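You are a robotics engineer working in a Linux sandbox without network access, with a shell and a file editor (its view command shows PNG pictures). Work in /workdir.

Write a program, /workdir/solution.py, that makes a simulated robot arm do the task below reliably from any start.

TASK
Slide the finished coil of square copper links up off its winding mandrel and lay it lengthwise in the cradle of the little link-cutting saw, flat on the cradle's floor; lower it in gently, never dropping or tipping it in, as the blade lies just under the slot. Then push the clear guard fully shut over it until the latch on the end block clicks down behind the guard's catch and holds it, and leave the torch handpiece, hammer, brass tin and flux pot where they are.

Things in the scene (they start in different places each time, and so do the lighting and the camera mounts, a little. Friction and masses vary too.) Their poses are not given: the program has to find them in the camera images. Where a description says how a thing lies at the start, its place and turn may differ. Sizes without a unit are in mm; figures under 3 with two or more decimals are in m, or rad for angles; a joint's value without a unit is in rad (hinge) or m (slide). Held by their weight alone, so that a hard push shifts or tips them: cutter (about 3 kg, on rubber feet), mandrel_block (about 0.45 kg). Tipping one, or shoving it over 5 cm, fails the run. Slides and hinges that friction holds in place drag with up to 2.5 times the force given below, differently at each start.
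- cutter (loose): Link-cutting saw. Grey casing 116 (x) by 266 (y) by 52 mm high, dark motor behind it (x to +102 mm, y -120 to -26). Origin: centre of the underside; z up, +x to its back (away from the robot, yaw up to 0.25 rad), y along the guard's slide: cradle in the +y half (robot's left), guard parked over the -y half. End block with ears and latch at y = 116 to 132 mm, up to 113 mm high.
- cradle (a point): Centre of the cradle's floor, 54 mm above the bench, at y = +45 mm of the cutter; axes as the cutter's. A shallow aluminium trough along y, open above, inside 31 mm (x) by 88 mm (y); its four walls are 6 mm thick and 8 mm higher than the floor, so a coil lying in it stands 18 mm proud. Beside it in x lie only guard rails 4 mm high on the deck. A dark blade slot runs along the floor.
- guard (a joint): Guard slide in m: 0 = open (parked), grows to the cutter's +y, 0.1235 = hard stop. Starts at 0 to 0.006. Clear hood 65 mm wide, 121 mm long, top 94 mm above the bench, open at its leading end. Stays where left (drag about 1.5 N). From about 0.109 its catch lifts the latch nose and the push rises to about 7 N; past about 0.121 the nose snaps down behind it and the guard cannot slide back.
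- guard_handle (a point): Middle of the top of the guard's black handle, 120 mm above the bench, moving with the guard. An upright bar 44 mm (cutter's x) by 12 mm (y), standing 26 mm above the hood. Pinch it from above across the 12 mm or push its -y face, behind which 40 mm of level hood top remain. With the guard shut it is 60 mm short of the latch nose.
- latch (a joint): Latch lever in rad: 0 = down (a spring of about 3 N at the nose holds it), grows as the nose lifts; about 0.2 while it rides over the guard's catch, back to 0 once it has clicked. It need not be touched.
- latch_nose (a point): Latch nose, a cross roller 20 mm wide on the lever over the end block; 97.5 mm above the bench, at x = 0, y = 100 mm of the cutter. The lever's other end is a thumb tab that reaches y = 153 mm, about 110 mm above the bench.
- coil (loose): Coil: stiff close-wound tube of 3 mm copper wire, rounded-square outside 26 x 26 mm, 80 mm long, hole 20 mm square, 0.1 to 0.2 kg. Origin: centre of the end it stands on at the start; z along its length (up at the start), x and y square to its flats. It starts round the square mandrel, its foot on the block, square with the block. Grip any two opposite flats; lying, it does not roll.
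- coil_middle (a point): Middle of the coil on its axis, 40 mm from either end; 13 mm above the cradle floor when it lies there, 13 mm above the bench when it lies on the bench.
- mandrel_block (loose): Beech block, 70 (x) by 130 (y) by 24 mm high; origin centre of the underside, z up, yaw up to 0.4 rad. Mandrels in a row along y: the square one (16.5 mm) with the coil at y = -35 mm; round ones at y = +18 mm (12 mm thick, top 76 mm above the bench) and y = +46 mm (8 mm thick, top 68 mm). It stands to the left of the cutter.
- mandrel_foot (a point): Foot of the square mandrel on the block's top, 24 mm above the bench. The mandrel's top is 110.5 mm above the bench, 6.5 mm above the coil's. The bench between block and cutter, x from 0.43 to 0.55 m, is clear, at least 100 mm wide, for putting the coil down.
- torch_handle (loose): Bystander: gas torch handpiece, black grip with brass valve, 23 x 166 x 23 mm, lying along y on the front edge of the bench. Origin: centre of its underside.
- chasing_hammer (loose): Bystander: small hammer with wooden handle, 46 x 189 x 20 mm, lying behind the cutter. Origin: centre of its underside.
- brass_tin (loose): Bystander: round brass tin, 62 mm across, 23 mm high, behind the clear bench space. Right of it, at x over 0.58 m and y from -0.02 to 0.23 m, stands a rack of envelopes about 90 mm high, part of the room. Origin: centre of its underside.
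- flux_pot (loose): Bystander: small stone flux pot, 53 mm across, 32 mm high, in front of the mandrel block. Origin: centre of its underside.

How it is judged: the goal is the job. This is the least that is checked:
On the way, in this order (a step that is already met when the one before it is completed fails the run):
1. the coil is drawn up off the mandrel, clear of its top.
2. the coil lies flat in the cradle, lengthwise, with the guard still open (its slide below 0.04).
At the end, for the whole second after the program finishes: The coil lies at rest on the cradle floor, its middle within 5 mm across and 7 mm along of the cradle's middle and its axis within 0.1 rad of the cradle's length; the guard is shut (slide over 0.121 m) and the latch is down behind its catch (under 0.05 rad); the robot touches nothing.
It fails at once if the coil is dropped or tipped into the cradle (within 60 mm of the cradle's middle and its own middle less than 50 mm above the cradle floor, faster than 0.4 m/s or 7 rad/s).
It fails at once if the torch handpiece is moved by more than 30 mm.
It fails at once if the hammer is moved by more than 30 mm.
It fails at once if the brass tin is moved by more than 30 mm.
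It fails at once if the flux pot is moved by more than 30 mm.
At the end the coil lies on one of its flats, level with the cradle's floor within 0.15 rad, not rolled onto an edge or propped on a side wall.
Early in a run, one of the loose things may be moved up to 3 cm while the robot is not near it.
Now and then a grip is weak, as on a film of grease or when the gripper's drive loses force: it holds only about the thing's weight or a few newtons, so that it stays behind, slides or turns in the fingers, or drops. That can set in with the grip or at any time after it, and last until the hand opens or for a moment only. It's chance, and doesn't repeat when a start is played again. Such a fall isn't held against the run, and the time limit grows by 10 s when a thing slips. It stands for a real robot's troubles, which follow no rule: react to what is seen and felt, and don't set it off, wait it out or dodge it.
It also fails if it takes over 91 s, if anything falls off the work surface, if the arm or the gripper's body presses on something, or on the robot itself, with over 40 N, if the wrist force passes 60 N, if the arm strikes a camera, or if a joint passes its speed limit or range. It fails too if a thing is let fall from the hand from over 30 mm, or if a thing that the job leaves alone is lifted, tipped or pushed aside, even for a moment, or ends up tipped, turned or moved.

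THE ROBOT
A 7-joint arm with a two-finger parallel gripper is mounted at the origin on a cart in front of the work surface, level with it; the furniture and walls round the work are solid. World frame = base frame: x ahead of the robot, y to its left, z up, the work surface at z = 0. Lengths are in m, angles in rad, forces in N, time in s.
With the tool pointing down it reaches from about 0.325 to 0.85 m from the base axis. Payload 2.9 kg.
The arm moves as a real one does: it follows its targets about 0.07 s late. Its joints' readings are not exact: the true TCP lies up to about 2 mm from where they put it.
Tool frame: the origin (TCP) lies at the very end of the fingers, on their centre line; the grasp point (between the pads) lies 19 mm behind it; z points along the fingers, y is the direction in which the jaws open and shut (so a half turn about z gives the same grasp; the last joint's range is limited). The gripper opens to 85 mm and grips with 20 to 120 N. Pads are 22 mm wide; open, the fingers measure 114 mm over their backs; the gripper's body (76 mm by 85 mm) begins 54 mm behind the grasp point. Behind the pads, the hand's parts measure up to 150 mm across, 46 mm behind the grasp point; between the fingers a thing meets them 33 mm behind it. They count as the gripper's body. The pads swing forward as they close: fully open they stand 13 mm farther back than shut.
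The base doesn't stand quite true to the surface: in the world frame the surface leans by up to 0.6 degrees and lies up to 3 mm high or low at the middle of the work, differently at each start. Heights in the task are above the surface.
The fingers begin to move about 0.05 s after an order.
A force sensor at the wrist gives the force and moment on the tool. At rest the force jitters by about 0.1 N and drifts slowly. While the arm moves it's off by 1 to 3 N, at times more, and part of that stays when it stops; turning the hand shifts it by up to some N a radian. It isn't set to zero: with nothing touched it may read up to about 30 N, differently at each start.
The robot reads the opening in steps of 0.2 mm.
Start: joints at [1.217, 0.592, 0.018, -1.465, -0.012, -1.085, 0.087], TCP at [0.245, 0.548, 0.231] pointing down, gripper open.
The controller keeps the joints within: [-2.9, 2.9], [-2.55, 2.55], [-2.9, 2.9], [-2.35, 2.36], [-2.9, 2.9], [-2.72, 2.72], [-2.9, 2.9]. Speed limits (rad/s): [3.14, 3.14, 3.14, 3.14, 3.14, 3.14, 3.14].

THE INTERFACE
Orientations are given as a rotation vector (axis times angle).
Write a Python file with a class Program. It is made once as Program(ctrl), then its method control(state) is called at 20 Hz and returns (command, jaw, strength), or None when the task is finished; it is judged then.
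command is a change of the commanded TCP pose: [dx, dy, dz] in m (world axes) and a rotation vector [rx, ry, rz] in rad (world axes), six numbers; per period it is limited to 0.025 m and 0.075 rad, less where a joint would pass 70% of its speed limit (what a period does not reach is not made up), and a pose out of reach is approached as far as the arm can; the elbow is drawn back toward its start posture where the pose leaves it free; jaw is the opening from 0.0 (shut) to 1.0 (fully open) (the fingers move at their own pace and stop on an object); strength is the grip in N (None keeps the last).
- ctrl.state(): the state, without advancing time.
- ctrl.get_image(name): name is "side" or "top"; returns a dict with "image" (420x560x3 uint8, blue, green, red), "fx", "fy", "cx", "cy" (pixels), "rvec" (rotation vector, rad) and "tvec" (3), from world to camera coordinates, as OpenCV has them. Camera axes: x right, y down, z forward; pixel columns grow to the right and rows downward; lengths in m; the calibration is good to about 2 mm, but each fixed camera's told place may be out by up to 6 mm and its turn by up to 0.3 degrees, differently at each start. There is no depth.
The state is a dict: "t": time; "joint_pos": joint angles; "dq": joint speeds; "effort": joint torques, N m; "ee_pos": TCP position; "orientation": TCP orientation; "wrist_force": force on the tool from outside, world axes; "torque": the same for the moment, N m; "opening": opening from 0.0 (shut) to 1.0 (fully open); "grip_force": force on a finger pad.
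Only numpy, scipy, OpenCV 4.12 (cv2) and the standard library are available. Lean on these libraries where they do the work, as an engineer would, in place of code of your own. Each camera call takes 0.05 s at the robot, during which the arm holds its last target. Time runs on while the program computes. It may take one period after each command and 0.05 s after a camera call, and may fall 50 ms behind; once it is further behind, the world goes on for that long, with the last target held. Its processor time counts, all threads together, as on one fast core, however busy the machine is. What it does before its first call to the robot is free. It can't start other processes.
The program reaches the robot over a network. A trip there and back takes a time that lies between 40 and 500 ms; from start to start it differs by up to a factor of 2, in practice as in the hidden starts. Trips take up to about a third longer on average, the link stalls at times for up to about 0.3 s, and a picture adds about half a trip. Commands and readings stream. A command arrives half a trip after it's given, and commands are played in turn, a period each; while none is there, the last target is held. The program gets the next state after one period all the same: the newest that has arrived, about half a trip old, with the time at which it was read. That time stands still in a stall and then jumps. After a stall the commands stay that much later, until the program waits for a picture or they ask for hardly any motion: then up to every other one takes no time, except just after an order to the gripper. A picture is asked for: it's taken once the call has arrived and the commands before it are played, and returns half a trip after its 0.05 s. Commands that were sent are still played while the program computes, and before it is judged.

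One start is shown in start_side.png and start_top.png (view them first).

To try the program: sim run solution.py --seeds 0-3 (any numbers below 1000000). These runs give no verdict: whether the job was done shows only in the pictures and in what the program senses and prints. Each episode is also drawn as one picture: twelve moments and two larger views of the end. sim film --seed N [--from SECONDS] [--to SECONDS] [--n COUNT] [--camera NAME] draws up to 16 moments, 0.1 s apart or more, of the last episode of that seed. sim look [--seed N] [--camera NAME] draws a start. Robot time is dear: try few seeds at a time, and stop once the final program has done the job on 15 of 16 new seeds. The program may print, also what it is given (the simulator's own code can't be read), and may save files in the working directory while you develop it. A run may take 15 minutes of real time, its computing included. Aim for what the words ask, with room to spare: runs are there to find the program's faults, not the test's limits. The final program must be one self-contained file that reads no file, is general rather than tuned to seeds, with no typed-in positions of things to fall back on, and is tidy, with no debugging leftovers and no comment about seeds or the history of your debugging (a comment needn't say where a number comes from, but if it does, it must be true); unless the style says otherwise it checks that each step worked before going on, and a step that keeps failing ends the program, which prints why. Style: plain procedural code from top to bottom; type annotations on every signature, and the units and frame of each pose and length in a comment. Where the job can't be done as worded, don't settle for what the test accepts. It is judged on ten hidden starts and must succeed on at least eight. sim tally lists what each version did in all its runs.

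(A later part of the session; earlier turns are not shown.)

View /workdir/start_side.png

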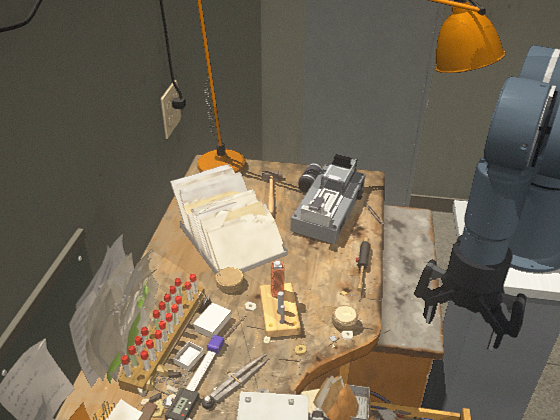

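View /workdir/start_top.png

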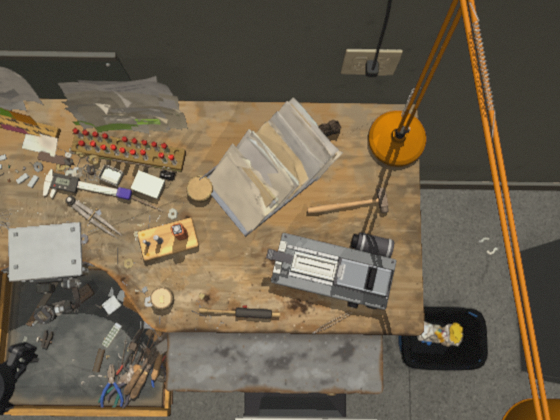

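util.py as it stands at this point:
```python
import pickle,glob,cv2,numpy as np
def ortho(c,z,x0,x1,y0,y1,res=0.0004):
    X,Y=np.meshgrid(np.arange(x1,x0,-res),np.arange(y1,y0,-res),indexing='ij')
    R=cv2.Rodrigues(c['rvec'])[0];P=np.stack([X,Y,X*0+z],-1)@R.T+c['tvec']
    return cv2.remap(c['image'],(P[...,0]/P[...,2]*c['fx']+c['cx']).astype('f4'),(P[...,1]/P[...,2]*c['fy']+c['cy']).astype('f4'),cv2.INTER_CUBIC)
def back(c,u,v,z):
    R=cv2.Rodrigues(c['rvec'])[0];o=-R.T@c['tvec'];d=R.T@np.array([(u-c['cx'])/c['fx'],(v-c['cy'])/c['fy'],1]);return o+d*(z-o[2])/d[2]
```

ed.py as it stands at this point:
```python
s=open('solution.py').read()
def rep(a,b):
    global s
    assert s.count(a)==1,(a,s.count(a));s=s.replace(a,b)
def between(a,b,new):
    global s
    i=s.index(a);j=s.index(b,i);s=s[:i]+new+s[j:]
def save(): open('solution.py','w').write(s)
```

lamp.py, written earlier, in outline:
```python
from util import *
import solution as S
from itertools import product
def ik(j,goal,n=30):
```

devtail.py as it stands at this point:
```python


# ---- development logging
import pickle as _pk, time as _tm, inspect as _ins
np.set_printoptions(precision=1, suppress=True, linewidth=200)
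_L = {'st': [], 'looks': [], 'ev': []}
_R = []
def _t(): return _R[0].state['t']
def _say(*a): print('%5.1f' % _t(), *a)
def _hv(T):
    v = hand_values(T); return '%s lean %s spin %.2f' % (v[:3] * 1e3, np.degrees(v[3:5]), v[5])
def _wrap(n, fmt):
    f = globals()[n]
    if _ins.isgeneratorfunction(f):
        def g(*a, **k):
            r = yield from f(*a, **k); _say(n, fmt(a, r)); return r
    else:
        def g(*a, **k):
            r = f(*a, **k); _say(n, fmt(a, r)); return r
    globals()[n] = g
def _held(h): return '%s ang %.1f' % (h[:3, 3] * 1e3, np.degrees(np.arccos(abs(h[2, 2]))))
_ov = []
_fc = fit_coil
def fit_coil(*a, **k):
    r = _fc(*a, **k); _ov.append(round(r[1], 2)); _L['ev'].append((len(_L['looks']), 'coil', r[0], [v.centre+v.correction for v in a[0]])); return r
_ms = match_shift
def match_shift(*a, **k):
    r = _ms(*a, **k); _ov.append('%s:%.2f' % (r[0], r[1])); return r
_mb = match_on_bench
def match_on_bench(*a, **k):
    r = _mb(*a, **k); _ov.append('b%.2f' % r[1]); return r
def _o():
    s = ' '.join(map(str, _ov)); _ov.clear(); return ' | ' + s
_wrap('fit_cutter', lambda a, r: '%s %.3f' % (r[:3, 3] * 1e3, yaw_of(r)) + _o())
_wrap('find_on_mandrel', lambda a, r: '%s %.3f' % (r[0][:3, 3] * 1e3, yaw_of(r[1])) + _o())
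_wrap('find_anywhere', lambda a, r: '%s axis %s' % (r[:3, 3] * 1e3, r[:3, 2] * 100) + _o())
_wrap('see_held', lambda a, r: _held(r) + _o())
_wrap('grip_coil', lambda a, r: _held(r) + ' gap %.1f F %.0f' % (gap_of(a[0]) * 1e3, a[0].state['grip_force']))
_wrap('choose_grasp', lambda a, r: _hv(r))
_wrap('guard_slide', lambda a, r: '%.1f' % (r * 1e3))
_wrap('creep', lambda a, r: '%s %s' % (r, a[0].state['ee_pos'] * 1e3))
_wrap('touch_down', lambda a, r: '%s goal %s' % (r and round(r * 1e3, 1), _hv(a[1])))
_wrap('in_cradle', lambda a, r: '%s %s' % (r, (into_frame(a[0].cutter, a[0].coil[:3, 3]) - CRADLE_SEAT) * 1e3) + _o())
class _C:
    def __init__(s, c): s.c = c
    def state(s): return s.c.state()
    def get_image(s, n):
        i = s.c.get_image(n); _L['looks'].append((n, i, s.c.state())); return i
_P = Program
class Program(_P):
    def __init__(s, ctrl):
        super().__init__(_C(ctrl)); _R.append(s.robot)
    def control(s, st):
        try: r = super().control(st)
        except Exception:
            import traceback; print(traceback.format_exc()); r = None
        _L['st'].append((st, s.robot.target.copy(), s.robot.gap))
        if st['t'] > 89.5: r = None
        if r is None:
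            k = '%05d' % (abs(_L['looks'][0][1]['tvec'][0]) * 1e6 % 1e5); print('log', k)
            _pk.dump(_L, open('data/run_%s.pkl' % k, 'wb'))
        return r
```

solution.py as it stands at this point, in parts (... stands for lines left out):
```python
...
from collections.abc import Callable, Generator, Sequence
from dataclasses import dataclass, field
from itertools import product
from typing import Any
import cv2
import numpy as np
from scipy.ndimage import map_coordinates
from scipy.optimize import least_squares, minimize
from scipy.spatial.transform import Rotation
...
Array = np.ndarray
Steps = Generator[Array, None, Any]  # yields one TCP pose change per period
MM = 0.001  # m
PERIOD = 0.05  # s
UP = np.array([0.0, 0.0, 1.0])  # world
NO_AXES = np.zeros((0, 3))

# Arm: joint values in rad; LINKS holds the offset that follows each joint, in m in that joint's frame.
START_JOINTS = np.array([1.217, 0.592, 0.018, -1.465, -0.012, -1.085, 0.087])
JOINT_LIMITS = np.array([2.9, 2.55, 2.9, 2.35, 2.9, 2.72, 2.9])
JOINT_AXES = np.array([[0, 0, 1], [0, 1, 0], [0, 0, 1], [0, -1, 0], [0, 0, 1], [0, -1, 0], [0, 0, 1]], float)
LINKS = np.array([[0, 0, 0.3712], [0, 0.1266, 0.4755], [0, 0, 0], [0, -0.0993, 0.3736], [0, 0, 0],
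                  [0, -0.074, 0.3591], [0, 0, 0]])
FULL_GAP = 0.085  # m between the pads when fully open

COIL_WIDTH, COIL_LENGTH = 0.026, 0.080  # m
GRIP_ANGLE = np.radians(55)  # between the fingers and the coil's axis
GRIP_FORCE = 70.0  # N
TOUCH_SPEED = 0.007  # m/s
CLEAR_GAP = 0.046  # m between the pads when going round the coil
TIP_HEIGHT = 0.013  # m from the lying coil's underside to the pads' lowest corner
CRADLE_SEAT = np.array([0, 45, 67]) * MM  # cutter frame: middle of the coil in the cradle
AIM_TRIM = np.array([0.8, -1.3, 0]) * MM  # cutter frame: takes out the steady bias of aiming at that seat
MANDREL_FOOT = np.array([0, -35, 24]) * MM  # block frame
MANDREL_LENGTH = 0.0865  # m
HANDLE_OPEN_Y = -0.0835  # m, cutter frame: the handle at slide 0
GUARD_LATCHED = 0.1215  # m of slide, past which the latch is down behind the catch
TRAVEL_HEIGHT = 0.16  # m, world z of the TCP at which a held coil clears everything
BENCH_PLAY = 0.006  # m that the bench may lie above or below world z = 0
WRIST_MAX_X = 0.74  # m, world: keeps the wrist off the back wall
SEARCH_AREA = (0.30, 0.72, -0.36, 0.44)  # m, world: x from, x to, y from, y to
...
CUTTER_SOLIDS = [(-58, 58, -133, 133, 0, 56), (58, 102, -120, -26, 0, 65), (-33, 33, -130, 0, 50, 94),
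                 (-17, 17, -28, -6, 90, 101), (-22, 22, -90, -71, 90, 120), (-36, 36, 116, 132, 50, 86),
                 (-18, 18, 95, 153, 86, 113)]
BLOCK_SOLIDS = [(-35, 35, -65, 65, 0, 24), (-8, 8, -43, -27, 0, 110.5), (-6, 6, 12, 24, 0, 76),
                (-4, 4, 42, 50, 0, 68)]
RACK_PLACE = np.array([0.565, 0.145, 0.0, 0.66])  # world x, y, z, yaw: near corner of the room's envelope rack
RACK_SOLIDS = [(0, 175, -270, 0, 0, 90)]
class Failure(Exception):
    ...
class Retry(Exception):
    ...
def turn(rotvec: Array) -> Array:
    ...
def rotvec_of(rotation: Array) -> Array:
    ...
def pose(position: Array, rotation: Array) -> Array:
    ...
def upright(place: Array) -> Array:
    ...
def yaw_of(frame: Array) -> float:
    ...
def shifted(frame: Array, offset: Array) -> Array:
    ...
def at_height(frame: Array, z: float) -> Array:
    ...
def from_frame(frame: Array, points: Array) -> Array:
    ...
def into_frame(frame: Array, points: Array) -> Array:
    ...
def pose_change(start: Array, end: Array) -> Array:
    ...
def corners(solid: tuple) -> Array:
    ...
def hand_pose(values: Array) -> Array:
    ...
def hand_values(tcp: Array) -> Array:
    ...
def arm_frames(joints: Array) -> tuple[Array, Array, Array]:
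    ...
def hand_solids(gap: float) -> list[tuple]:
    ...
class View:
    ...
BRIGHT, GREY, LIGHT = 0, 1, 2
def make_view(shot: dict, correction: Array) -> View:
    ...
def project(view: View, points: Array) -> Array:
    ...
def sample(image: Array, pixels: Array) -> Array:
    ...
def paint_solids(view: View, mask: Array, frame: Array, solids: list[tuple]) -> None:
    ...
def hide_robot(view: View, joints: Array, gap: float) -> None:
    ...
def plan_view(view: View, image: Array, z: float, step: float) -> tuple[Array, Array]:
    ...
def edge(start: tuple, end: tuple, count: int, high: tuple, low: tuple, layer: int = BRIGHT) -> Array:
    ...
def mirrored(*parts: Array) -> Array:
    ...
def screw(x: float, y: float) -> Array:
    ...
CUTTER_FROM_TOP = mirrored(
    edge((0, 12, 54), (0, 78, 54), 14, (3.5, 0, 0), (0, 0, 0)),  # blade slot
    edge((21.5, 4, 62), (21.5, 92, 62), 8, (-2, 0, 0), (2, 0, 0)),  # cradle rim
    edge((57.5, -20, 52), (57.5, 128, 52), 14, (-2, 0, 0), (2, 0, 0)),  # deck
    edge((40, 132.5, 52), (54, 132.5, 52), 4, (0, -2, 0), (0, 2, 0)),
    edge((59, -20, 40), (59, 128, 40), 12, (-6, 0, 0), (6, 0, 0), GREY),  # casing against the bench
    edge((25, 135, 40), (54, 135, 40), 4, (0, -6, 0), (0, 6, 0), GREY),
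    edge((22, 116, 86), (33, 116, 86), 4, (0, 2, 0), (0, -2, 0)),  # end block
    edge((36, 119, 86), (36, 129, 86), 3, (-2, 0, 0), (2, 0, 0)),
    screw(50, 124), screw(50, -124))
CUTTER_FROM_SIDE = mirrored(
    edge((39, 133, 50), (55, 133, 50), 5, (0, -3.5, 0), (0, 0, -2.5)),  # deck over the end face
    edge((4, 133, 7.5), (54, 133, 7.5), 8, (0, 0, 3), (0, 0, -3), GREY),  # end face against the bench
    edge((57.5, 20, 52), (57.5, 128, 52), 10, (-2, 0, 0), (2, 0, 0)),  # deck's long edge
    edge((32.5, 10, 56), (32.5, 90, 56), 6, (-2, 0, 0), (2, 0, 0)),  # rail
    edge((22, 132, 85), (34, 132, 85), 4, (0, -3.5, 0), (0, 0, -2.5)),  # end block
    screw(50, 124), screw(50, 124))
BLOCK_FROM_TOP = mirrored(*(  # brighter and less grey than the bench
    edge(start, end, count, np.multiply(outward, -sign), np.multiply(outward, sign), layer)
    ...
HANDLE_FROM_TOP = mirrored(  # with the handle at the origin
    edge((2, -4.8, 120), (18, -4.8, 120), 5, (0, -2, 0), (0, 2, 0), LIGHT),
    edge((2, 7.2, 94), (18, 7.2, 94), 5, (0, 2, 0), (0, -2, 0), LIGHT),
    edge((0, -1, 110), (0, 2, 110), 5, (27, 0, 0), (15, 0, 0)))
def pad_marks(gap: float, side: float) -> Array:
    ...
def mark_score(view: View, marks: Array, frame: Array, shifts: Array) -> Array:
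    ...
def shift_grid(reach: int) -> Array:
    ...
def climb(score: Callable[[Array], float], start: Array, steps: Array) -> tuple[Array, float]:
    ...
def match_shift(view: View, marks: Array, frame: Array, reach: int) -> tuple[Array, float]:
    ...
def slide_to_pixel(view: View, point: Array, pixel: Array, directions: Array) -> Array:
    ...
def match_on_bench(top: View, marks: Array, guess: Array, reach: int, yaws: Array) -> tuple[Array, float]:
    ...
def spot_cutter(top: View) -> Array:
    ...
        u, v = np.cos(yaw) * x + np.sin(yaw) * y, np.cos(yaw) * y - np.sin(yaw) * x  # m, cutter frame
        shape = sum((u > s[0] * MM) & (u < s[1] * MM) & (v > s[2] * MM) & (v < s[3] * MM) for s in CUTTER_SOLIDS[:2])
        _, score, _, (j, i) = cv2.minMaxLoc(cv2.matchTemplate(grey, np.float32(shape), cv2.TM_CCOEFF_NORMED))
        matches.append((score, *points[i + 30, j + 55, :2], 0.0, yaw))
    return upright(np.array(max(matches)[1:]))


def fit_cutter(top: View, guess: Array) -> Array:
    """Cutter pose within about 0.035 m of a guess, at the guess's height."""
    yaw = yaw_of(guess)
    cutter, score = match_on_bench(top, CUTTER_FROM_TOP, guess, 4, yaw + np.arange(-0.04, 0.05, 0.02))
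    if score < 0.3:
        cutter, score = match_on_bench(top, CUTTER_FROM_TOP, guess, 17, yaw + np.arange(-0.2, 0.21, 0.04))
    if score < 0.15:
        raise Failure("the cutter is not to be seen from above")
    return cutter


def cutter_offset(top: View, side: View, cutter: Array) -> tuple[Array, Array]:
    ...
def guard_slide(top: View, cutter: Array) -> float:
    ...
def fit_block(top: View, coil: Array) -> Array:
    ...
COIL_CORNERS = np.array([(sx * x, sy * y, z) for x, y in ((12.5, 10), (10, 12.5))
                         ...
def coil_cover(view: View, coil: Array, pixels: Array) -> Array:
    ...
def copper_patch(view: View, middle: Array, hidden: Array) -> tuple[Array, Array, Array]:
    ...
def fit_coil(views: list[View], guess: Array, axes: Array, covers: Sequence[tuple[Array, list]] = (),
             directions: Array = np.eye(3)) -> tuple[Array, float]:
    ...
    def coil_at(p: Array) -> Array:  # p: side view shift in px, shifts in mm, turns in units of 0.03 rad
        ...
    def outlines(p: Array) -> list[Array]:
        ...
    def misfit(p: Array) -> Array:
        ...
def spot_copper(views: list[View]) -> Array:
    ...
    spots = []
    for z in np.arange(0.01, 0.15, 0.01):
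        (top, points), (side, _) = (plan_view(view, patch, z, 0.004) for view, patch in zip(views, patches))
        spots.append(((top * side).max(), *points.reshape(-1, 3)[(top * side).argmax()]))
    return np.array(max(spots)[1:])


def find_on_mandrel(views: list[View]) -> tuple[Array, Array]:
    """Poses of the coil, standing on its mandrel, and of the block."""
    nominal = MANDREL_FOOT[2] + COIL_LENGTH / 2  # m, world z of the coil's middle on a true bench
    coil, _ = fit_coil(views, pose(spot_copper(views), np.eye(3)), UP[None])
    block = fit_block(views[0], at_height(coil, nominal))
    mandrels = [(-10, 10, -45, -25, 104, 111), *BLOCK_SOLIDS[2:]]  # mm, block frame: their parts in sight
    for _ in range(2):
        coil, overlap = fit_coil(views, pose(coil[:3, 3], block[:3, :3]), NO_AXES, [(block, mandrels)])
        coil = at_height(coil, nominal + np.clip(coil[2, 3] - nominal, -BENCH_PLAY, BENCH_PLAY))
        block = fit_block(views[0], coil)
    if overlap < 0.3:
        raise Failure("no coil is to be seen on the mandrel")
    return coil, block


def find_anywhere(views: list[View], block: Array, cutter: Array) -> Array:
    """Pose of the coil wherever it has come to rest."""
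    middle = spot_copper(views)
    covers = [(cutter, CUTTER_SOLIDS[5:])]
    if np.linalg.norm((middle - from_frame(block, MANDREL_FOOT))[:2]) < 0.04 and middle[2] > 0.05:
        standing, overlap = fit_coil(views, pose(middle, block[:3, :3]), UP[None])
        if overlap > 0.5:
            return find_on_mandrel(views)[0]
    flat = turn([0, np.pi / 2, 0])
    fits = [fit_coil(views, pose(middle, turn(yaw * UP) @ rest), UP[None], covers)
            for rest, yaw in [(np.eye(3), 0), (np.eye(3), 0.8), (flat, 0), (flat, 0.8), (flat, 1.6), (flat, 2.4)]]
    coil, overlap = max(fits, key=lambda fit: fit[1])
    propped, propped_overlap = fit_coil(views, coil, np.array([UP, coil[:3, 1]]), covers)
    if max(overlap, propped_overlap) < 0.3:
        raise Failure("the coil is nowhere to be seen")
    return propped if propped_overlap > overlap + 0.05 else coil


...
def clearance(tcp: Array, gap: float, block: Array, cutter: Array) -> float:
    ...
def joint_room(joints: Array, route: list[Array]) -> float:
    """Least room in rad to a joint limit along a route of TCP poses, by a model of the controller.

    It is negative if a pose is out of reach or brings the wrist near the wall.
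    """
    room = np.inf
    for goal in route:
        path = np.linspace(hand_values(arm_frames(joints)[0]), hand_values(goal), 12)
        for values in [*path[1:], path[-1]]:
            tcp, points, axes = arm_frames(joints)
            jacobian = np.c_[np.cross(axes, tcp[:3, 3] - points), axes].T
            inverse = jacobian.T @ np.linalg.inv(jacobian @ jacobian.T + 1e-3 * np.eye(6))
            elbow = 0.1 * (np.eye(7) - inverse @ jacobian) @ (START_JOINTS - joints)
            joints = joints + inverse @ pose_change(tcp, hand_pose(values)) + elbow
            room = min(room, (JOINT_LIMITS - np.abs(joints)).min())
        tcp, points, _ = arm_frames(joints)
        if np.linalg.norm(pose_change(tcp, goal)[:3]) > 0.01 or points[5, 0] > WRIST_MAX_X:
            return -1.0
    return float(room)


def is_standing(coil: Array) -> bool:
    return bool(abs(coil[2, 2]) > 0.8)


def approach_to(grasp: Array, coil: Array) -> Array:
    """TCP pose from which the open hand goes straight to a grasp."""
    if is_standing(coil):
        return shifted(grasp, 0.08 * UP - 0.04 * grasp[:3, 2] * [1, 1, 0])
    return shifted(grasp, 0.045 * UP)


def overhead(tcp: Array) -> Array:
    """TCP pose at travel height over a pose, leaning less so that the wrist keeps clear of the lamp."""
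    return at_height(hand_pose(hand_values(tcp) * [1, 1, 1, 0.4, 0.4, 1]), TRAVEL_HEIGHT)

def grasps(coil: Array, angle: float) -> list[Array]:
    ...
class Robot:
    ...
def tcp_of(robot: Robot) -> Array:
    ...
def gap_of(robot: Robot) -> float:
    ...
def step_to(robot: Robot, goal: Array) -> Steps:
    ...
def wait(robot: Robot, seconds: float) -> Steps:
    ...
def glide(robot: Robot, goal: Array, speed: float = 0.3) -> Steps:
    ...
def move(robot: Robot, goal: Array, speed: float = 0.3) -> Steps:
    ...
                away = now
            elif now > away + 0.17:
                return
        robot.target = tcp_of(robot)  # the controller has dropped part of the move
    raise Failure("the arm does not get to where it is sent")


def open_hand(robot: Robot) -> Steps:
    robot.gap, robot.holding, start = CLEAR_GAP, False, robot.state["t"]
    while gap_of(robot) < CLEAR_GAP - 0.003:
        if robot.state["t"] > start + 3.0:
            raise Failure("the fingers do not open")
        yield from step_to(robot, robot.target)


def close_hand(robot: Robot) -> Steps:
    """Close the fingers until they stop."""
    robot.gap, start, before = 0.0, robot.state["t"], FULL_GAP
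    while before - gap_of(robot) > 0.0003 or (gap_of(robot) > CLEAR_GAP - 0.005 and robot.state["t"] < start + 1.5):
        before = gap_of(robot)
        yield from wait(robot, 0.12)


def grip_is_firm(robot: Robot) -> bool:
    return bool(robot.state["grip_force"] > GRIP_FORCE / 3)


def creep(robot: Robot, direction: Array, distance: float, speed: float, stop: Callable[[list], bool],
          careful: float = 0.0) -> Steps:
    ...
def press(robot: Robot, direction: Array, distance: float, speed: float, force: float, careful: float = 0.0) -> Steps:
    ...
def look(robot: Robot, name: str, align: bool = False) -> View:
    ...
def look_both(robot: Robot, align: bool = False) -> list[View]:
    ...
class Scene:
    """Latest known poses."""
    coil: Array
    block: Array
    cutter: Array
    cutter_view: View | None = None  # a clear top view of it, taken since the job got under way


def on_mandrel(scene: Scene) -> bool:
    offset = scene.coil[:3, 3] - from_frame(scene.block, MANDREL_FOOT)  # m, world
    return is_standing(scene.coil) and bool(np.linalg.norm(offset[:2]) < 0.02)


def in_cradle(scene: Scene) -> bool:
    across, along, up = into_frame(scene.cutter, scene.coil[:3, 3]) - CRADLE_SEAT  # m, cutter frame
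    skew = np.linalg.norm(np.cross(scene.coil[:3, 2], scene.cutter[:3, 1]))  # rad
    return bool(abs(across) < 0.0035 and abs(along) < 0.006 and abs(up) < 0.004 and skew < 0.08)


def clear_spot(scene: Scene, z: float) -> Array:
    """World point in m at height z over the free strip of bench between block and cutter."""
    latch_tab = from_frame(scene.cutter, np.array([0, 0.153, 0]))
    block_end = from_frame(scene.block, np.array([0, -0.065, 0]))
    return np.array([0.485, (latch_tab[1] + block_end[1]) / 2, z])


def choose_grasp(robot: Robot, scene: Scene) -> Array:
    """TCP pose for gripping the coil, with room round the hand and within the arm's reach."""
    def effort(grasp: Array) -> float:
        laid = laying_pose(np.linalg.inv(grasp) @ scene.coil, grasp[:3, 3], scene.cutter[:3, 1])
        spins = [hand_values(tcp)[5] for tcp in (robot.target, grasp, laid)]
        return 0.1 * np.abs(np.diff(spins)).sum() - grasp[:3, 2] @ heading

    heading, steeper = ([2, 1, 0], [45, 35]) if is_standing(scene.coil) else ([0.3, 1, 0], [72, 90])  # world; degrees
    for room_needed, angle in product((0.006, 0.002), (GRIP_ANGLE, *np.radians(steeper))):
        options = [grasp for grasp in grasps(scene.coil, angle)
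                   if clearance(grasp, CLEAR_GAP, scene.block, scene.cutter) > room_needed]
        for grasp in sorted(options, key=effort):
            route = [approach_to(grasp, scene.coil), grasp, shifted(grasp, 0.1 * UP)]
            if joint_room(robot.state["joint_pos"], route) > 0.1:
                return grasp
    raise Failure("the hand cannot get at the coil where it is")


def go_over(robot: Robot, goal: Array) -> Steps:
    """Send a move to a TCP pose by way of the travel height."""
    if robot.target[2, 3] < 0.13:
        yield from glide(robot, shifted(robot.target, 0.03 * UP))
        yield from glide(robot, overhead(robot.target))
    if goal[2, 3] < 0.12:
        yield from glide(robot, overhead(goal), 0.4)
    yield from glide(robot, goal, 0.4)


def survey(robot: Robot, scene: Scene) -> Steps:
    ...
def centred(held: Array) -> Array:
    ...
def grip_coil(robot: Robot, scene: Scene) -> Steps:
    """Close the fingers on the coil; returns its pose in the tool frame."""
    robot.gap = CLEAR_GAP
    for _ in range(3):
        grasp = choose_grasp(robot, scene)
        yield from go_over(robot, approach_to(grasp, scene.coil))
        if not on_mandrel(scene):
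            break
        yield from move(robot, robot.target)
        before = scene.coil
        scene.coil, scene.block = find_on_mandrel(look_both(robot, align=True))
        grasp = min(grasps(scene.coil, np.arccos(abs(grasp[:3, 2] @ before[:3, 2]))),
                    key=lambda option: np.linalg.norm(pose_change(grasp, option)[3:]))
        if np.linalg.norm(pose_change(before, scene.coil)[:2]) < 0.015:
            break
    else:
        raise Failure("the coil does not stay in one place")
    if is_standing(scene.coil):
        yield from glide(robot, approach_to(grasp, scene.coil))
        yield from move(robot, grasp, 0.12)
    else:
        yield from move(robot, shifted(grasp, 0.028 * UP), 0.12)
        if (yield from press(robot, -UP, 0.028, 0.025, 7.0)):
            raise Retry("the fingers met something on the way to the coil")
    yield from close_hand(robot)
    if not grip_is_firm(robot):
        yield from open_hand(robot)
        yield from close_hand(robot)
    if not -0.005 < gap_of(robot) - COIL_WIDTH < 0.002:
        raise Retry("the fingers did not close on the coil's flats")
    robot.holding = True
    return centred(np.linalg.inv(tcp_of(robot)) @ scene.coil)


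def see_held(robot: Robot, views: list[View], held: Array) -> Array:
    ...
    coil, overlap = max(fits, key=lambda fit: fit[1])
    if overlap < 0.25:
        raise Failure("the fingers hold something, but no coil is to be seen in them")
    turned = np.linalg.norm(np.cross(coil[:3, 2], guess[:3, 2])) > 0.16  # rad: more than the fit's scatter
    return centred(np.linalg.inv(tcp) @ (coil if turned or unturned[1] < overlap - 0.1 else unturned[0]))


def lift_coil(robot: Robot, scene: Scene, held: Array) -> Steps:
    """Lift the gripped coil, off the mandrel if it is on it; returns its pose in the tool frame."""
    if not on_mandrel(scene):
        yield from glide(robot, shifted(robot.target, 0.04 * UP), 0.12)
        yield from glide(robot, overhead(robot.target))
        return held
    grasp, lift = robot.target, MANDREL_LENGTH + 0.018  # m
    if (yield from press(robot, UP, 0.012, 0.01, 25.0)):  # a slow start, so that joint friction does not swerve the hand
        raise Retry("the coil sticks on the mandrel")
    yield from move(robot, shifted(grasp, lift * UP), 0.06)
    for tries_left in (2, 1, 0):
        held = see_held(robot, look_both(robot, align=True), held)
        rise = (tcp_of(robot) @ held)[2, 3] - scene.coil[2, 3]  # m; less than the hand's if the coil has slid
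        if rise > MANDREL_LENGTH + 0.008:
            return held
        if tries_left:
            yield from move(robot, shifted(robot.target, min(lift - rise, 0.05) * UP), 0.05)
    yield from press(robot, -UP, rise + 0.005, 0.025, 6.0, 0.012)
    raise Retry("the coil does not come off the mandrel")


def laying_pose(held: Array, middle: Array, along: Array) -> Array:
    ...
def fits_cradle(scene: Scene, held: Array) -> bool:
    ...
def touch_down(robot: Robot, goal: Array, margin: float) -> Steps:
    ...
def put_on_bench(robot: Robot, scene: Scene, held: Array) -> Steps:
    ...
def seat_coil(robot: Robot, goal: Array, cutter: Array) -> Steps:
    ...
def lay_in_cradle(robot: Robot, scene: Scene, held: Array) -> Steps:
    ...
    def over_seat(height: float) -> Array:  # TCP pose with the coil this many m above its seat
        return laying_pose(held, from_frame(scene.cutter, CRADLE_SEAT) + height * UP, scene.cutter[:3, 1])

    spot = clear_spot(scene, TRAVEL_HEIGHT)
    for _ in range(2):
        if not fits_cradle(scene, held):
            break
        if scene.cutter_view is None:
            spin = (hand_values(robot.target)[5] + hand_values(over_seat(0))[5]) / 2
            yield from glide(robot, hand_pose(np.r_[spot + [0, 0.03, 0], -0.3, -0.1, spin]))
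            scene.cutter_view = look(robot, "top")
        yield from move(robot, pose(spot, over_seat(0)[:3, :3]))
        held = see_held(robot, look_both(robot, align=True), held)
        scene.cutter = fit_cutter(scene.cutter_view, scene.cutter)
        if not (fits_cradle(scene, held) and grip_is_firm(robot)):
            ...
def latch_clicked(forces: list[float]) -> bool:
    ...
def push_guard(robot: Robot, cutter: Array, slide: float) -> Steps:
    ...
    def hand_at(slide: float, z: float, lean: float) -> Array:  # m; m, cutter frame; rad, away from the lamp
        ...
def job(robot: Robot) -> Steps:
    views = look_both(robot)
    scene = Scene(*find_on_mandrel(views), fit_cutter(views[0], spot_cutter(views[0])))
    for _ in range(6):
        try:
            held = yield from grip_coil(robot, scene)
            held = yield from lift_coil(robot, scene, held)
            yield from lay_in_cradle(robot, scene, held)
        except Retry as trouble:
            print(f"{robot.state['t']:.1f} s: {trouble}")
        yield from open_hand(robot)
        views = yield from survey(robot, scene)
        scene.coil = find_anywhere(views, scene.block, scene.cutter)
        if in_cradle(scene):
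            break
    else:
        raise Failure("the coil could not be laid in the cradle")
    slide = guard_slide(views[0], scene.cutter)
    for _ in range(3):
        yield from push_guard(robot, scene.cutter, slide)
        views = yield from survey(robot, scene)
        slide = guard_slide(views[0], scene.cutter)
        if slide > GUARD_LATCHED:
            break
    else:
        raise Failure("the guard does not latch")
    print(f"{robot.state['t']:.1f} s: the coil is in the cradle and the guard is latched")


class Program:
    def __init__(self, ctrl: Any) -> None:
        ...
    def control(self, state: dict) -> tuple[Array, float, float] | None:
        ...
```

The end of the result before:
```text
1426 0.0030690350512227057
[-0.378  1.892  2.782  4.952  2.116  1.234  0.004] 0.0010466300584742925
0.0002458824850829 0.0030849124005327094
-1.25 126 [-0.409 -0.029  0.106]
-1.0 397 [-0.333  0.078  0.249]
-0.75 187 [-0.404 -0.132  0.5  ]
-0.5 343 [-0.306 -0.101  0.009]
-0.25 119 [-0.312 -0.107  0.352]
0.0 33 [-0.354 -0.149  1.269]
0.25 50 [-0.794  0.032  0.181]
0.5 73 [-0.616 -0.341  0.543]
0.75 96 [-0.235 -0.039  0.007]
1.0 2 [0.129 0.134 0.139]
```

```bash
cd /workdir; cat > simc.py <<'E'
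from util import *
import solution as S
np.set_printoptions(precision=2,suppress=True,linewidth=200)
W=np.array([0,.02,.025,.03,.02,.015,0])
def step(j,goal):
    j0=j
    for it in range(2):
        tcp,p,a=S.arm_frames(j);J=np.c_[np.cross(a,tcp[:3,3]-p),a].T;I=J.T@np.linalg.inv(J@J.T+2e-4*np.eye(6));n=np.linalg.svd(J)[2][-1]
        j=j+I@S.pose_change(tcp,goal)+(it==0)*n*(n@(W*(S.START_JOINTS-j)))
    d=j-j0;d*=min(1,.11/max(abs(d).max(),1e-9))
    return np.clip(j0+d,-S.JOINT_LIMITS,S.JOINT_LIMITS)
if __name__=='__main__':
  for f in glob.glob('data/run_*'):
    L=pickle.load(open(f,'rb'))['st'];j=S.START_JOINTS;e=[]
    for k,(s,T,_) in enumerate(L[:-4]): j=step(j,T);e.append(j-L[k+4][0]['joint_pos'])
    print(f,np.percentile(np.abs(e),95,axis=0))
E
python3 simc.py
```

```text
data/run_94661.pkl [0.06 0.03 0.05 0.03 0.05 0.03 0.07]
data/run_91257.pkl [0.05 0.03 0.05 0.02 0.04 0.03 0.04]
data/run_89736.pkl [0.03 0.02 0.05 0.02 0.06 0.02 0.08]
data/run_68186.pkl [0.03 0.03 0.05 0.02 0.05 0.03 0.06]
data/run_80341.pkl [0.07 0.03 0.06 0.03 0.04 0.04 0.06]
data/run_89250.pkl [0.03 0.02 0.05 0.02 0.06 0.02 0.08]
data/run_94744.pkl [0.03 0.02 0.05 0.02 0.06 0.03 0.07]
data/run_63567.pkl [0.03 0.04 0.03 0.02 0.05 0.05 0.07]
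data/run_92183.pkl [0.04 0.02 0.05 0.02 0.03 0.02 0.03]
data/run_01725.pkl [0.03 0.02 0.04 0.02 0.03 0.02 0.03]
data/run_79503.pkl [0.03 0.03 0.05 0.02 0.08 0.01 0.07]
data/run_03639.pkl [1.16 0.52 1.84 0.25 2.11 1.81 1.65]
data/run_60893.pkl [0.04 0.02 0.05 0.02 0.05 0.02 0.05]
data/run_93440.pkl [0.03 0.03 0.05 0.02 0.04 0.02 0.05]
```

```bash
cd /workdir; python3 - <<'E'
from ed import *
between("    yaw = yaw_of(guess)\n    cutter, score","    if score < 0.15","""    cutter, score = match_on_bench(top, CUTTER_FROM_TOP, guess, 17, yaw_of(guess) + np.arange(-0.15, 0.16, 0.03))
""")
rep("abs(across) < 0.0035 and abs(along) < 0.006 and abs(up) < 0.004","abs(across) < 0.0033 and abs(along) < 0.0048 and abs(up) < 0.009")
rep('def in_cradle(scene: Scene) -> bool:\n','def in_cradle(scene: Scene) -> bool:\n    """Whether the coil is between the cradle\'s walls, and so on its floor."""\n')
between("    covers = [(cutter, CUTTER_SOLIDS[5:])]","    flat = turn","    covers = [(cutter, CUTTER_SOLIDS[5:])]\n")
rep("""    propped, propped_overlap""","""    if is_on_mandrel(coil, block):
        return find_on_mandrel(views)[0]
    propped, propped_overlap""")
between("def on_mandrel","def in_cradle","")
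import ed
ed.s=ed.s.replace("not on_mandrel(scene)","not is_on_mandrel(scene.coil, scene.block)")
between("def is_standing","def approach_to","")
rep("def find_on_mandrel(",'''def is_standing(coil: Array) -> bool:
    return bool(abs(coil[2, 2]) > 0.8)


def is_on_mandrel(coil: Array, block: Array) -> bool:
    offset = coil[:3, 3] - from_frame(block, MANDREL_FOOT)  # m, world
    return is_standing(coil) and bool(np.linalg.norm(offset[:2]) < 0.02)


def find_on_mandrel(''')
rep("elbow = 0.1 * (np.eye(7) - inverse @ jacobian) @ (START_JOINTS - joints)","elbow = (np.eye(7) - inverse @ jacobian) @ (ELBOW_PULL * (START_JOINTS - joints))")
rep("FULL_GAP = 0.085","ELBOW_PULL = np.array([0, 0.06, 0.075, 0.09, 0.06, 0.045, 0])  # toward the start posture, per planning step\nFULL_GAP = 0.085")
between("def choose_grasp","def go_over",'''def choose_grasp(robot: Robot, scene: Scene) -> tuple[Array, float]:
    """TCP pose and gap in m for gripping the coil, with room round the hand and within the arm's reach.

    A grip that will not do for the cradle is taken only where the usual one cannot be had.
    """
    def effort(grasp: Array) -> float:
        laid = laying_pose(np.linalg.inv(grasp) @ scene.coil, grasp[:3, 3], scene.cutter[:3, 1])
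        spins = [hand_values(tcp)[5] for tcp in (robot.target, grasp, laid)]
        return 0.1 * np.abs(np.diff(spins)).sum() - grasp[:3, 2] @ heading

    # The favoured heading of the fingers (world), other angles in degrees, and places in m along the coil.
    if is_standing(scene.coil):
        heading, angles, places = [2, 1, 0], [45, 35], [0, 0.015 * np.sign(scene.coil[2, 2])]
    else:
        heading, angles, places = [0.3, 1, 0], [72, 90, 40], [0, 0.02, -0.02, 0.033, -0.033]
    for place, (gap, room), angle in product(places, ((CLEAR_GAP, 0.006), (0.036, 0.001)),
                                             (GRIP_ANGLE, *np.radians(angles))):
        for grasp in sorted(grasps(shifted(scene.coil, place * scene.coil[:3, 2]), angle), key=effort):
            approach = approach_to(grasp, scene.coil)
            lifted = shifted(grasp, (0.1 if is_standing(scene.coil) else 0.04) * UP)
            if (min(clearance(tcp, gap, scene.block, scene.cutter) for tcp in (grasp, (grasp + approach) / 2)) > room
                    and joint_room(robot.state["joint_pos"], [approach, grasp, lifted]) > 0.08):
                return grasp, gap
    raise Failure("the hand cannot get at the coil where it is")


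''')
between("    robot.gap = CLEAR_GAP\n    for _ in range(3):","    if is_standing(scene.coil):\n        yield from glide",'''    grasp, robot.gap = choose_grasp(robot, scene)
    yield from go_over(robot, approach_to(grasp, scene.coil))
    for tries_left in (2, 1, 0):
        if not is_on_mandrel(scene.coil, scene.block):
            break
        yield from move(robot, robot.target)
        scene.coil, scene.block = find_on_mandrel(look_both(robot, align=True))
        grasp, robot.gap = choose_grasp(robot, scene)
        if np.linalg.norm((approach_to(grasp, scene.coil) - robot.target)[:2, 3]) < 0.02:
            break
        if not tries_left:
            raise Failure("the coil does not stay in one place")
        yield from go_over(robot, approach_to(grasp, scene.coil))
''')
rep("    yield from close_hand(robot)\n    if not grip_is_firm(robot):\n        yield from open_hand(robot)\n","    gap = robot.gap\n    yield from close_hand(robot)\n    if not grip_is_firm(robot):\n        yield from open_hand(robot, gap)\n")
between("def open_hand","def grip_is_firm",'''def open_hand(robot: Robot, gap: float) -> Steps:
    """Open the fingers to a gap in m."""
    robot.gap, robot.holding, start = gap, False, robot.state["t"]
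    while gap_of(robot) < gap - 0.003:
        if robot.state["t"] > start + 3.0:
            raise Failure("the fingers do not open")
        yield from step_to(robot, robot.target)


def close_hand(robot: Robot) -> Steps:
    """Close the fingers until they stop."""
    robot.gap, start, opened, before = 0.0, robot.state["t"], gap_of(robot), np.inf
    while before - gap_of(robot) > 0.0003 or (gap_of(robot) > opened - 0.003 and robot.state["t"] < start + 1.5):
        before = gap_of(robot)
        yield from wait(robot, 0.12)


''')
rep("        yield from open_hand(robot)\n        views","        yield from open_hand(robot, max(robot.gap, CLEAR_GAP * (robot.gap == 0)))\n        views")
rep("max(robot.gap, CLEAR_GAP * (robot.gap == 0))","robot.gap or CLEAR_GAP")
between("        if scene.cutter_view is None:","        yield from move(robot, pose(spot, over","")
rep("""        if rise > MANDREL_LENGTH + 0.008:
            return held
""","""        if rise > MANDREL_LENGTH + 0.008:
            yield from leave_block(robot, scene)
            return held
""")
rep("def lift_coil(",'''def leave_block(robot: Robot, scene: Scene) -> Steps:
    """Bring the hand over the free strip of bench and look at the cutter from above.

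    The hand stands up before it spins, or the wrist would flip. It leans a little to the left, out of the view.
    """
    spot = clear_spot(scene, max(robot.target[2, 3], TRAVEL_HEIGHT)) + [0, 0.03, 0]
    yield from glide(robot, hand_pose(np.r_[spot, -0.2, 0.0, hand_values(robot.target)[5]]), 0.18)
    scene.cutter_view = look(robot, "top")
    scene.cutter = fit_cutter(scene.cutter_view, scene.cutter)


def lift_coil(''')
rep("def fit_cutter(top: View, guess: Array) -> Array:\n    \"\"\"Cutter pose within about 0.035 m of a guess, at the guess's height.\"\"\"\n    cutter, score = match_on_bench(top, CUTTER_FROM_TOP, guess, 17, yaw_of(guess) + np.arange(-0.15, 0.16, 0.03))",
"def fit_cutter(top: View, guess: Array, reach: int = 17) -> Array:\n    \"\"\"Cutter pose within reach px (2 mm each) of a guess, at the guess's height.\"\"\"\n    cutter, score = match_on_bench(top, CUTTER_FROM_TOP, guess, reach, yaw_of(guess) + np.arange(-0.15, 0.16, 0.03))")
rep("""        scene.cutter = fit_cutter(scene.cutter_view, scene.cutter)
        if not (fits""","""        scene.cutter = fit_cutter(scene.cutter_view, scene.cutter, 4)  # the same view, newly aligned
        if not (fits""")
save()
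s=open('devtail.py').read().replace("_wrap('choose_grasp', lambda a, r: _hv(r))","_wrap('choose_grasp', lambda a, r: _hv(r[0]) + ' gap %.3f' % r[1])");open('devtail.py','w').write(s)
E
cat > harness.py <<'E'
import sys,io,contextlib,numpy as np,solution as S
from simc import step
from lamp import lamp
from multiprocessing import Pool
np.set_printoptions(precision=2,suppress=True,linewidth=220)
def run(a):
    seed,mode=a;r=np.random.default_rng(seed)
    while True:
        block=S.upright(np.array([r.uniform(.48,.61),r.uniform(.29,.37),0,r.uniform(-.4,.4)]));cut=S.upright(np.array([r.uniform(.41,.54),r.uniform(-.16,-.035),0,r.uniform(-.25,.25)]))
        if block[1,3]-.075-cut[1,3]-.153>.085: break
    W=dict(coil=S.pose(S.from_frame(block,S.MANDREL_FOOT)+.04*S.UP,block[:3,:3]),held=None,pushed=0,t=0,gap=.085,drop=mode=='drop');J=[S.START_JOINTS]*4;ch=[]
    def look(rb,n,align=False): W['t']+=.2
    def cpu(t,v): W['t']+=t;return v
    S.look=look;S.find_on_mandrel=lambda v:cpu(.3,(W['coil'],block));S.fit_cutter=lambda *a:cpu(.2,cut);S.spot_cutter=lambda v:cut;S.cutter_offset=lambda *a:(np.zeros(3),np.zeros(3))
    S.see_held=lambda rb,v,h:S.centred(W['held']);S.fit_coil=lambda v,g,*a:(g,1);S.find_anywhere=lambda *a:cpu(.4,W['coil'])
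    def gs(*a): W['pushed']+=1;return .003 if W['pushed']==1 else .1235
    S.guard_slide=gs
    P=S.Program(None);T=S.arm_frames(S.START_JOINTS)[0];out=io.StringIO();m=dict(lamp=1,clear=1,room=9,err=0,coil=1);k=0
    with contextlib.redirect_stdout(out):
      while W['t']<120:
        tcp=S.arm_frames(J[-4])[0];F=np.zeros(3)
        if W['held'] is not None:
            c=tcp@W['held'];lo=S.from_frame(c,S.corners((-13,13,-13,13,-40,40)))[:,2].min();F[2]=max(0,(.054 if abs(S.into_frame(cut,c[:3,3])[:2]-[0,.045]).max()<.01 else 0)-lo)*1e4
        cmd=P.control(dict(t=W['t'],joint_pos=J[-4],ee_pos=tcp[:3,3],orientation=S.rotvec_of(tcp[:3,:3]),wrist_force=F,opening=W['gap']/.085,grip_force=70*(W['held'] is not None)))
        if cmd is None: break
        W['t']+=.05;d=cmd[0];m['err']=max(m['err'],np.linalg.norm(d[3:])/.075*1e-3)
        T=S.pose(T[:3,3]+d[:3],S.turn(d[3:])@T[:3,:3]);J.append(step(J[-1],T));now=S.arm_frames(J[-1])[0];e=S.pose_change(now,T);e=max(np.linalg.norm(e[:3]),.15*np.linalg.norm(e[3:]));m['err']=max(m['err'],e)
        if e>.002:T=now
        g=W['gap']+np.clip(cmd[1]*.085-W['gap'],-.007,.007)
        if g<.026 and W['held'] is None and np.linalg.norm(W['coil'][:3,3]-now[:3,3])<.045:
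            W['held']=np.linalg.inv(now)@W['coil'];ch.append('%d@%s'%(round(np.degrees(np.arccos(abs(W['held'][2,2])))),now[:2,2]))
        if W['held'] is not None:
            W['coil']=now@W['held']
            if g>.026:
                W['held']=None;c=W['coil'];c[2,3]=max(c[2,3],.013)
            else: g=.024
            if W['drop'] and now[1,3]<.22:
                W['drop']=False;W['held']=None;stand=r.random()<.12
                while True:
                    c=S.pose(np.array([r.normal(.5,.04),r.normal(now[1,3]-.04,.05),.04 if stand else .013]),S.turn(r.uniform(0,6.3)*S.UP)@S.turn([0,np.pi/2*(not stand),0]));pts=S.from_frame(c,np.array([[x,y,z] for x in(-.013,.013) for y in(-.013,.013) for z in np.linspace(-.04,.04,9)]))
                    if not any(((S.into_frame(f,pts)[:,:2]>np.array(s[0:4:2])*1e-3)&(S.into_frame(f,pts)[:,:2]<np.array(s[1:4:2])*1e-3)).all(1).any() for f,s in((block,S.BLOCK_SOLIDS[0]),(cut,S.CUTTER_SOLIDS[0]),(S.upright(S.RACK_PLACE),S.RACK_SOLIDS[0]))):break
                W['coil']=c;ch.append('drop%s'%c[:3,3])
        W['gap']=g;k+=1
        if k%3==0:
            m['lamp']=min(m['lamp'],lamp(J[-1]));m['room']=min(m['room'],(S.JOINT_LIMITS-abs(J[-1])).min())
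            if not W['pushed']:
                cl=S.clearance(now,g,block,cut)
                if cl<m['clear']:m['clear']=cl;m['at']=round(W['t'])
    txt=out.getvalue().strip().split('\n')[-1];ok='latched' in txt
    bad=not ok or m['clear']<0.0005 or m['room']<.02 or m['err']>.004 or m['lamp']<-.012
    return ok,W['t'],bad,'%d %s t%.0f %s blk %s %.2f cut %s %s %s'%(seed,'' if ok else txt,W['t'],{k:round(float(v),3) for k,v in m.items()},block[:2,3],S.yaw_of(block),cut[:2,3],' '.join(ch),J[-1] if not ok else '')
if __name__=='__main__':
    R=Pool(4).map(run,[(s,sys.argv[1]) for s in range(int(sys.argv[2]))])
    for x in R:
        if x[2]:print(x[3])
    print(sum(x[0] for x in R),len(R),np.percentile([x[1] for x in R if x[0]],[0,50,75,90,100]))
E
export OMP_NUM_THREADS=1 OPENBLAS_NUM_THREADS=1; time python3 harness.py plain 120; python3 harness.py drop 80
```

```text
0  t43 {'lamp': 0.075, 'clear': 0.004, 'room': 0.14, 'err': 0.007, 'coil': 1.0, 'at': 10.0} blk [0.56 0.31] -0.37 cut [ 0.41 -0.06] 55@[0.29 0.76] 
25  t38 {'lamp': -0.016, 'clear': 0.004, 'room': 0.242, 'err': 0.001, 'coil': 1.0, 'at': 8.0} blk [0.5  0.29] -0.23 cut [ 0.46 -0.16] 55@[ 0.8  -0.18] 
37  t41 {'lamp': 0.012, 'clear': 0.004, 'room': 0.186, 'err': 0.006, 'coil': 1.0, 'at': 10.0} blk [0.57 0.34] -0.34 cut [ 0.5  -0.12] 55@[0.28 0.77] 
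66  t41 {'lamp': 0.033, 'clear': 0.004, 'room': 0.247, 'err': 0.005, 'coil': 1.0, 'at': 10.0} blk [0.6  0.35] -0.34 cut [ 0.49 -0.1 ] 55@[0.27 0.77] 
81  t75 {'lamp': 0.032, 'clear': -0.002, 'room': 0.284, 'err': 0.003, 'coil': 1.0, 'at': 21.0} blk [0.54 0.31] 0.33 cut [ 0.49 -0.1 ] 45@[-0.23  0.67] 71@[0.16 0.28] 56@[-0.   -0.55] 
98  t42 {'lamp': -0.007, 'clear': 0.004, 'room': 0.236, 'err': 0.005, 'coil': 1.0, 'at': 10.0} blk [0.6  0.36] -0.34 cut [ 0.45 -0.15] 55@[0.27 0.77] 
115  t39 {'lamp': -0.02, 'clear': 0.004, 'room': 0.298, 'err': 0.001, 'coil': 1.0, 'at': 8.0} blk [0.57 0.34] 0.04 cut [ 0.52 -0.16] 55@[0.82 0.03] 
120 120 [36.8  37.7  38.05 41.3  75.5 ]
0  t52 {'lamp': 0.071, 'clear': 0.004, 'room': 0.14, 'err': 0.007, 'coil': 1.0, 'at': 10.0} blk [0.56 0.31] -0.37 cut [ 0.41 -0.06] 55@[0.29 0.76] drop[0.48 0.18 0.01] 54@[ 0.37 -0.45] 
4 stopped: the coil could not be laid in the cradle t87 {'lamp': 0.293, 'clear': 0.004, 'room': 0.046, 'err': 0.001, 'coil': 1.0, 'at': 8.0} blk [0.6  0.33] 0.38 cut [ 0.42 -0.08] 55@[0.76 0.3 ] drop[0.51 0.1  0.01] 72@[-0.3  -0.09] 72@[0.27 0.15] 72@[0.27 0.15] 72@[0.27 0.15] 72@[0.27 0.15] [ 0.89  0.34  0.04 -1.93 -0.02 -0.88  2.25]
11  t66 {'lamp': 0.01, 'clear': 0.004, 'room': 0.162, 'err': 0.004, 'coil': 1.0, 'at': 8.0} blk [0.5  0.33] 0.08 cut [ 0.41 -0.14] 55@[0.82 0.07] drop[0.5  0.22 0.04] 35@[0.41 0.4 ] 55@[0.   0.57] 
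16 stopped: the coil could not be laid in the cradle t83 {'lamp': 0.261, 'clear': 0.004, 'room': 0.434, 'err': 0.001, 'coil': 1.0, 'at': 8.0} blk [0.55 0.32] -0.32 cut [ 0.46 -0.08] 55@[ 0.78 -0.26] drop[0.55 0.21 0.01] 90@[0. 0.] 72@[-0.    0.31] 72@[0.   0.31] 72@[0.   0.31] 72@[0.   0.31] [ 0.94  0.36 -0.03 -1.9   0.01 -0.88  1.69]
25  t62 {'lamp': -0.018, 'clear': 0.004, 'room': 0.277, 'err': 0.001, 'coil': 1.0, 'at': 8.0} blk [0.5  0.29] -0.23 cut [ 0.46 -0.16] 55@[ 0.8  -0.18] drop[0.49 0.17 0.01] 90@[0. 0.] 55@[ 0.   -0.57] 
30 stopped: the coil could not be laid in the cradle t83 {'lamp': 0.271, 'clear': 0.003, 'room': 0.267, 'err': 0.001, 'coil': 1.0, 'at': 17.0} blk [0.51 0.32] -0.33 cut [ 0.49 -0.06] 55@[ 0.78 -0.26] drop[0.56 0.18 0.01] 72@[0.26 0.17] 72@[0.15 0.27] 72@[0.   0.31] 72@[-0.    0.31] 72@[0.   0.31] [ 1.19  0.49 -0.37 -1.78  0.22 -0.91 -0.06]
32 stopped: the coil could not be laid in the cradle t84 {'lamp': 0.267, 'clear': 0.004, 'room': 0.299, 'err': 0.001, 'coil': 1.0, 'at': 8.0} blk [0.5  0.34] -0.10 cut [ 0.45 -0.07] 55@[ 0.82 -0.08] drop[0.52 0.08 0.01] 90@[0. 0.] 72@[0.   0.31] 72@[-0.    0.31] 72@[0.   0.31] 72@[0.   0.31] [ 1.19  0.49 -0.37 -1.78  0.22 -0.91 -0.06]
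36 stopped: the coil could not be laid in the cradle t85 {'lamp': 0.18, 'clear': 0.004, 'room': 0.446, 'err': 0.003, 'coil': 1.0, 'at': 10.0} blk [0.5  0.32] 0.32 cut [ 0.46 -0.07] 55@[-0.25  0.78] drop[0.5  0.13 0.01] 90@[-0.  0.] 72@[0.   0.31] 72@[-0.    0.31] 72@[-0.    0.31] 72@[-0.    0.31] [ 1.19  0.49 -0.37 -1.78  0.22 -0.91 -0.06]
37  t53 {'lamp': 0.012, 'clear': 0.004, 'room': 0.145, 'err': 0.006, 'coil': 1.0, 'at': 10.0} blk [0.57 0.34] -0.34 cut [ 0.5  -0.12] 55@[0.28 0.77] drop[0.44 0.21 0.01] 55@[0.45 0.36] 
44  t50 {'lamp': -0.001, 'clear': 0.004, 'room': 0.151, 'err': 0.004, 'coil': 1.0, 'at': 8.0} blk [0.5  0.31] -0.08 cut [ 0.54 -0.14] 55@[ 0.82 -0.06] drop[0.46 0.19 0.01] 55@[0.42 0.39] 
48 stopped: the coil could not be laid in the cradle t82 {'lamp': 0.268, 'clear': 0.004, 'room': 0.272, 'err': 0.001, 'coil': 1.0, 'at': 8.0} blk [0.53 0.34] 0.01 cut [ 0.5  -0.08] 55@[0.82 0.01] drop[0.47 0.2  0.01] 72@[0.07 0.3 ] 72@[-0.    0.31] 72@[-0.    0.31] 72@[0.   0.31] 72@[0.   0.31] [ 1.19  0.49 -0.37 -1.78  0.22 -0.91 -0.06]
60 stopped: the coil could not be laid in the cradle t87 {'lamp': 0.261, 'clear': 0.003, 'room': 0.163, 'err': 0.001, 'coil': 1.0, 'at': 33.0} blk [0.52 0.29] -0.36 cut [ 0.54 -0.05] 55@[ 0.77 -0.29] drop[0.52 0.19 0.01] 72@[0.28 0.13] 90@[ 0. -0.] 72@[ 0.   -0.31] 72@[-0.15  0.27] 72@[-0.15  0.27] [ 0.95  0.36 -0.04 -1.9   0.02 -0.88  1.43]
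65 stopped: the coil could not be laid in the cradle t84 {'lamp': 0.284, 'clear': 0.004, 'room': 0.273, 'err': 0.001, 'coil': 1.0, 'at': 8.0} blk [0.49 0.33] -0.10 cut [ 0.44 -0.04] 55@[ 0.82 -0.08] drop[0.47 0.18 0.01] 72@[-0.31 -0.02] 72@[0.   0.31] 72@[-0.    0.31] 72@[0.   0.31] 72@[0.   0.31] [ 0.94  0.36 -0.03 -1.9   0.01 -0.88  1.69]
66  t47 {'lamp': 0.033, 'clear': 0.004, 'room': 0.247, 'err': 0.005, 'coil': 1.0, 'at': 10.0} blk [0.6  0.35] -0.34 cut [ 0.49 -0.1 ] 55@[0.27 0.77] drop[0.52 0.23 0.04] 55@[ 0.69 -0.43] 
70 stopped: the coil could not be laid in the cradle t83 {'lamp': 0.28, 'clear': 0.004, 'room': 0.391, 'err': 0.001, 'coil': 1.0, 'at': 8.0} blk [0.53 0.35] -0.14 cut [ 0.54 -0.07] 55@[ 0.81 -0.12] drop[0.5  0.22 0.01] 72@[0.03 0.31] 72@[-0.    0.31] 72@[-0.    0.31] 72@[0.   0.31] 72@[0.   0.31] [ 1.19  0.49 -0.37 -1.78  0.22 -0.91 -0.06]
75 stopped: the hand cannot get at the coil where it is t13 {'lamp': 0.457, 'clear': 0.004, 'room': 0.086, 'err': 0.001, 'coil': 1.0, 'at': 8.0} blk [0.51 0.3 ] 0.13 cut [ 0.5  -0.04] 55@[0.81 0.11] drop[0.47 0.11 0.01] [ 1.19  0.49 -0.38 -1.78  0.22 -0.91  0.65]
76  t59 {'lamp': -0.012, 'clear': 0.004, 'room': 0.287, 'err': 0.001, 'coil': 1.0, 'at': 8.0} blk [0.58 0.37] 0.15 cut [ 0.5  -0.15] 55@[0.81 0.12] drop[0.56 0.25 0.01] 72@[-0.18  0.25] 55@[-0.    0.57] 
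77 stopped: the hand cannot get at the coil where it is t14 {'lamp': 0.489, 'clear': 0.004, 'room': 0.479, 'err': 0.001, 'coil': 1.0, 'at': 8.0} blk [0.58 0.33] -0.20 cut [ 0.45 -0.12] 55@[ 0.8  -0.17] drop[0.54 0.09 0.01] [ 1.1   0.43 -0.24 -1.83  0.13 -0.9   0.9 ]
79  t54 {'lamp': -0.003, 'clear': 0.004, 'room': 0.089, 'err': 0.004, 'coil': 1.0, 'at': 13.0} blk [0.6 0.3] 0.34 cut [ 0.41 -0.15] 45@[0.67 0.23] drop[0.52 0.15 0.01] 55@[0.44 0.37] 
69 80 [43.95 46.55 59.15 63.07 81.3 ]

real	2m39.035s
user	9m34.113s
sys	0m0.487s
```

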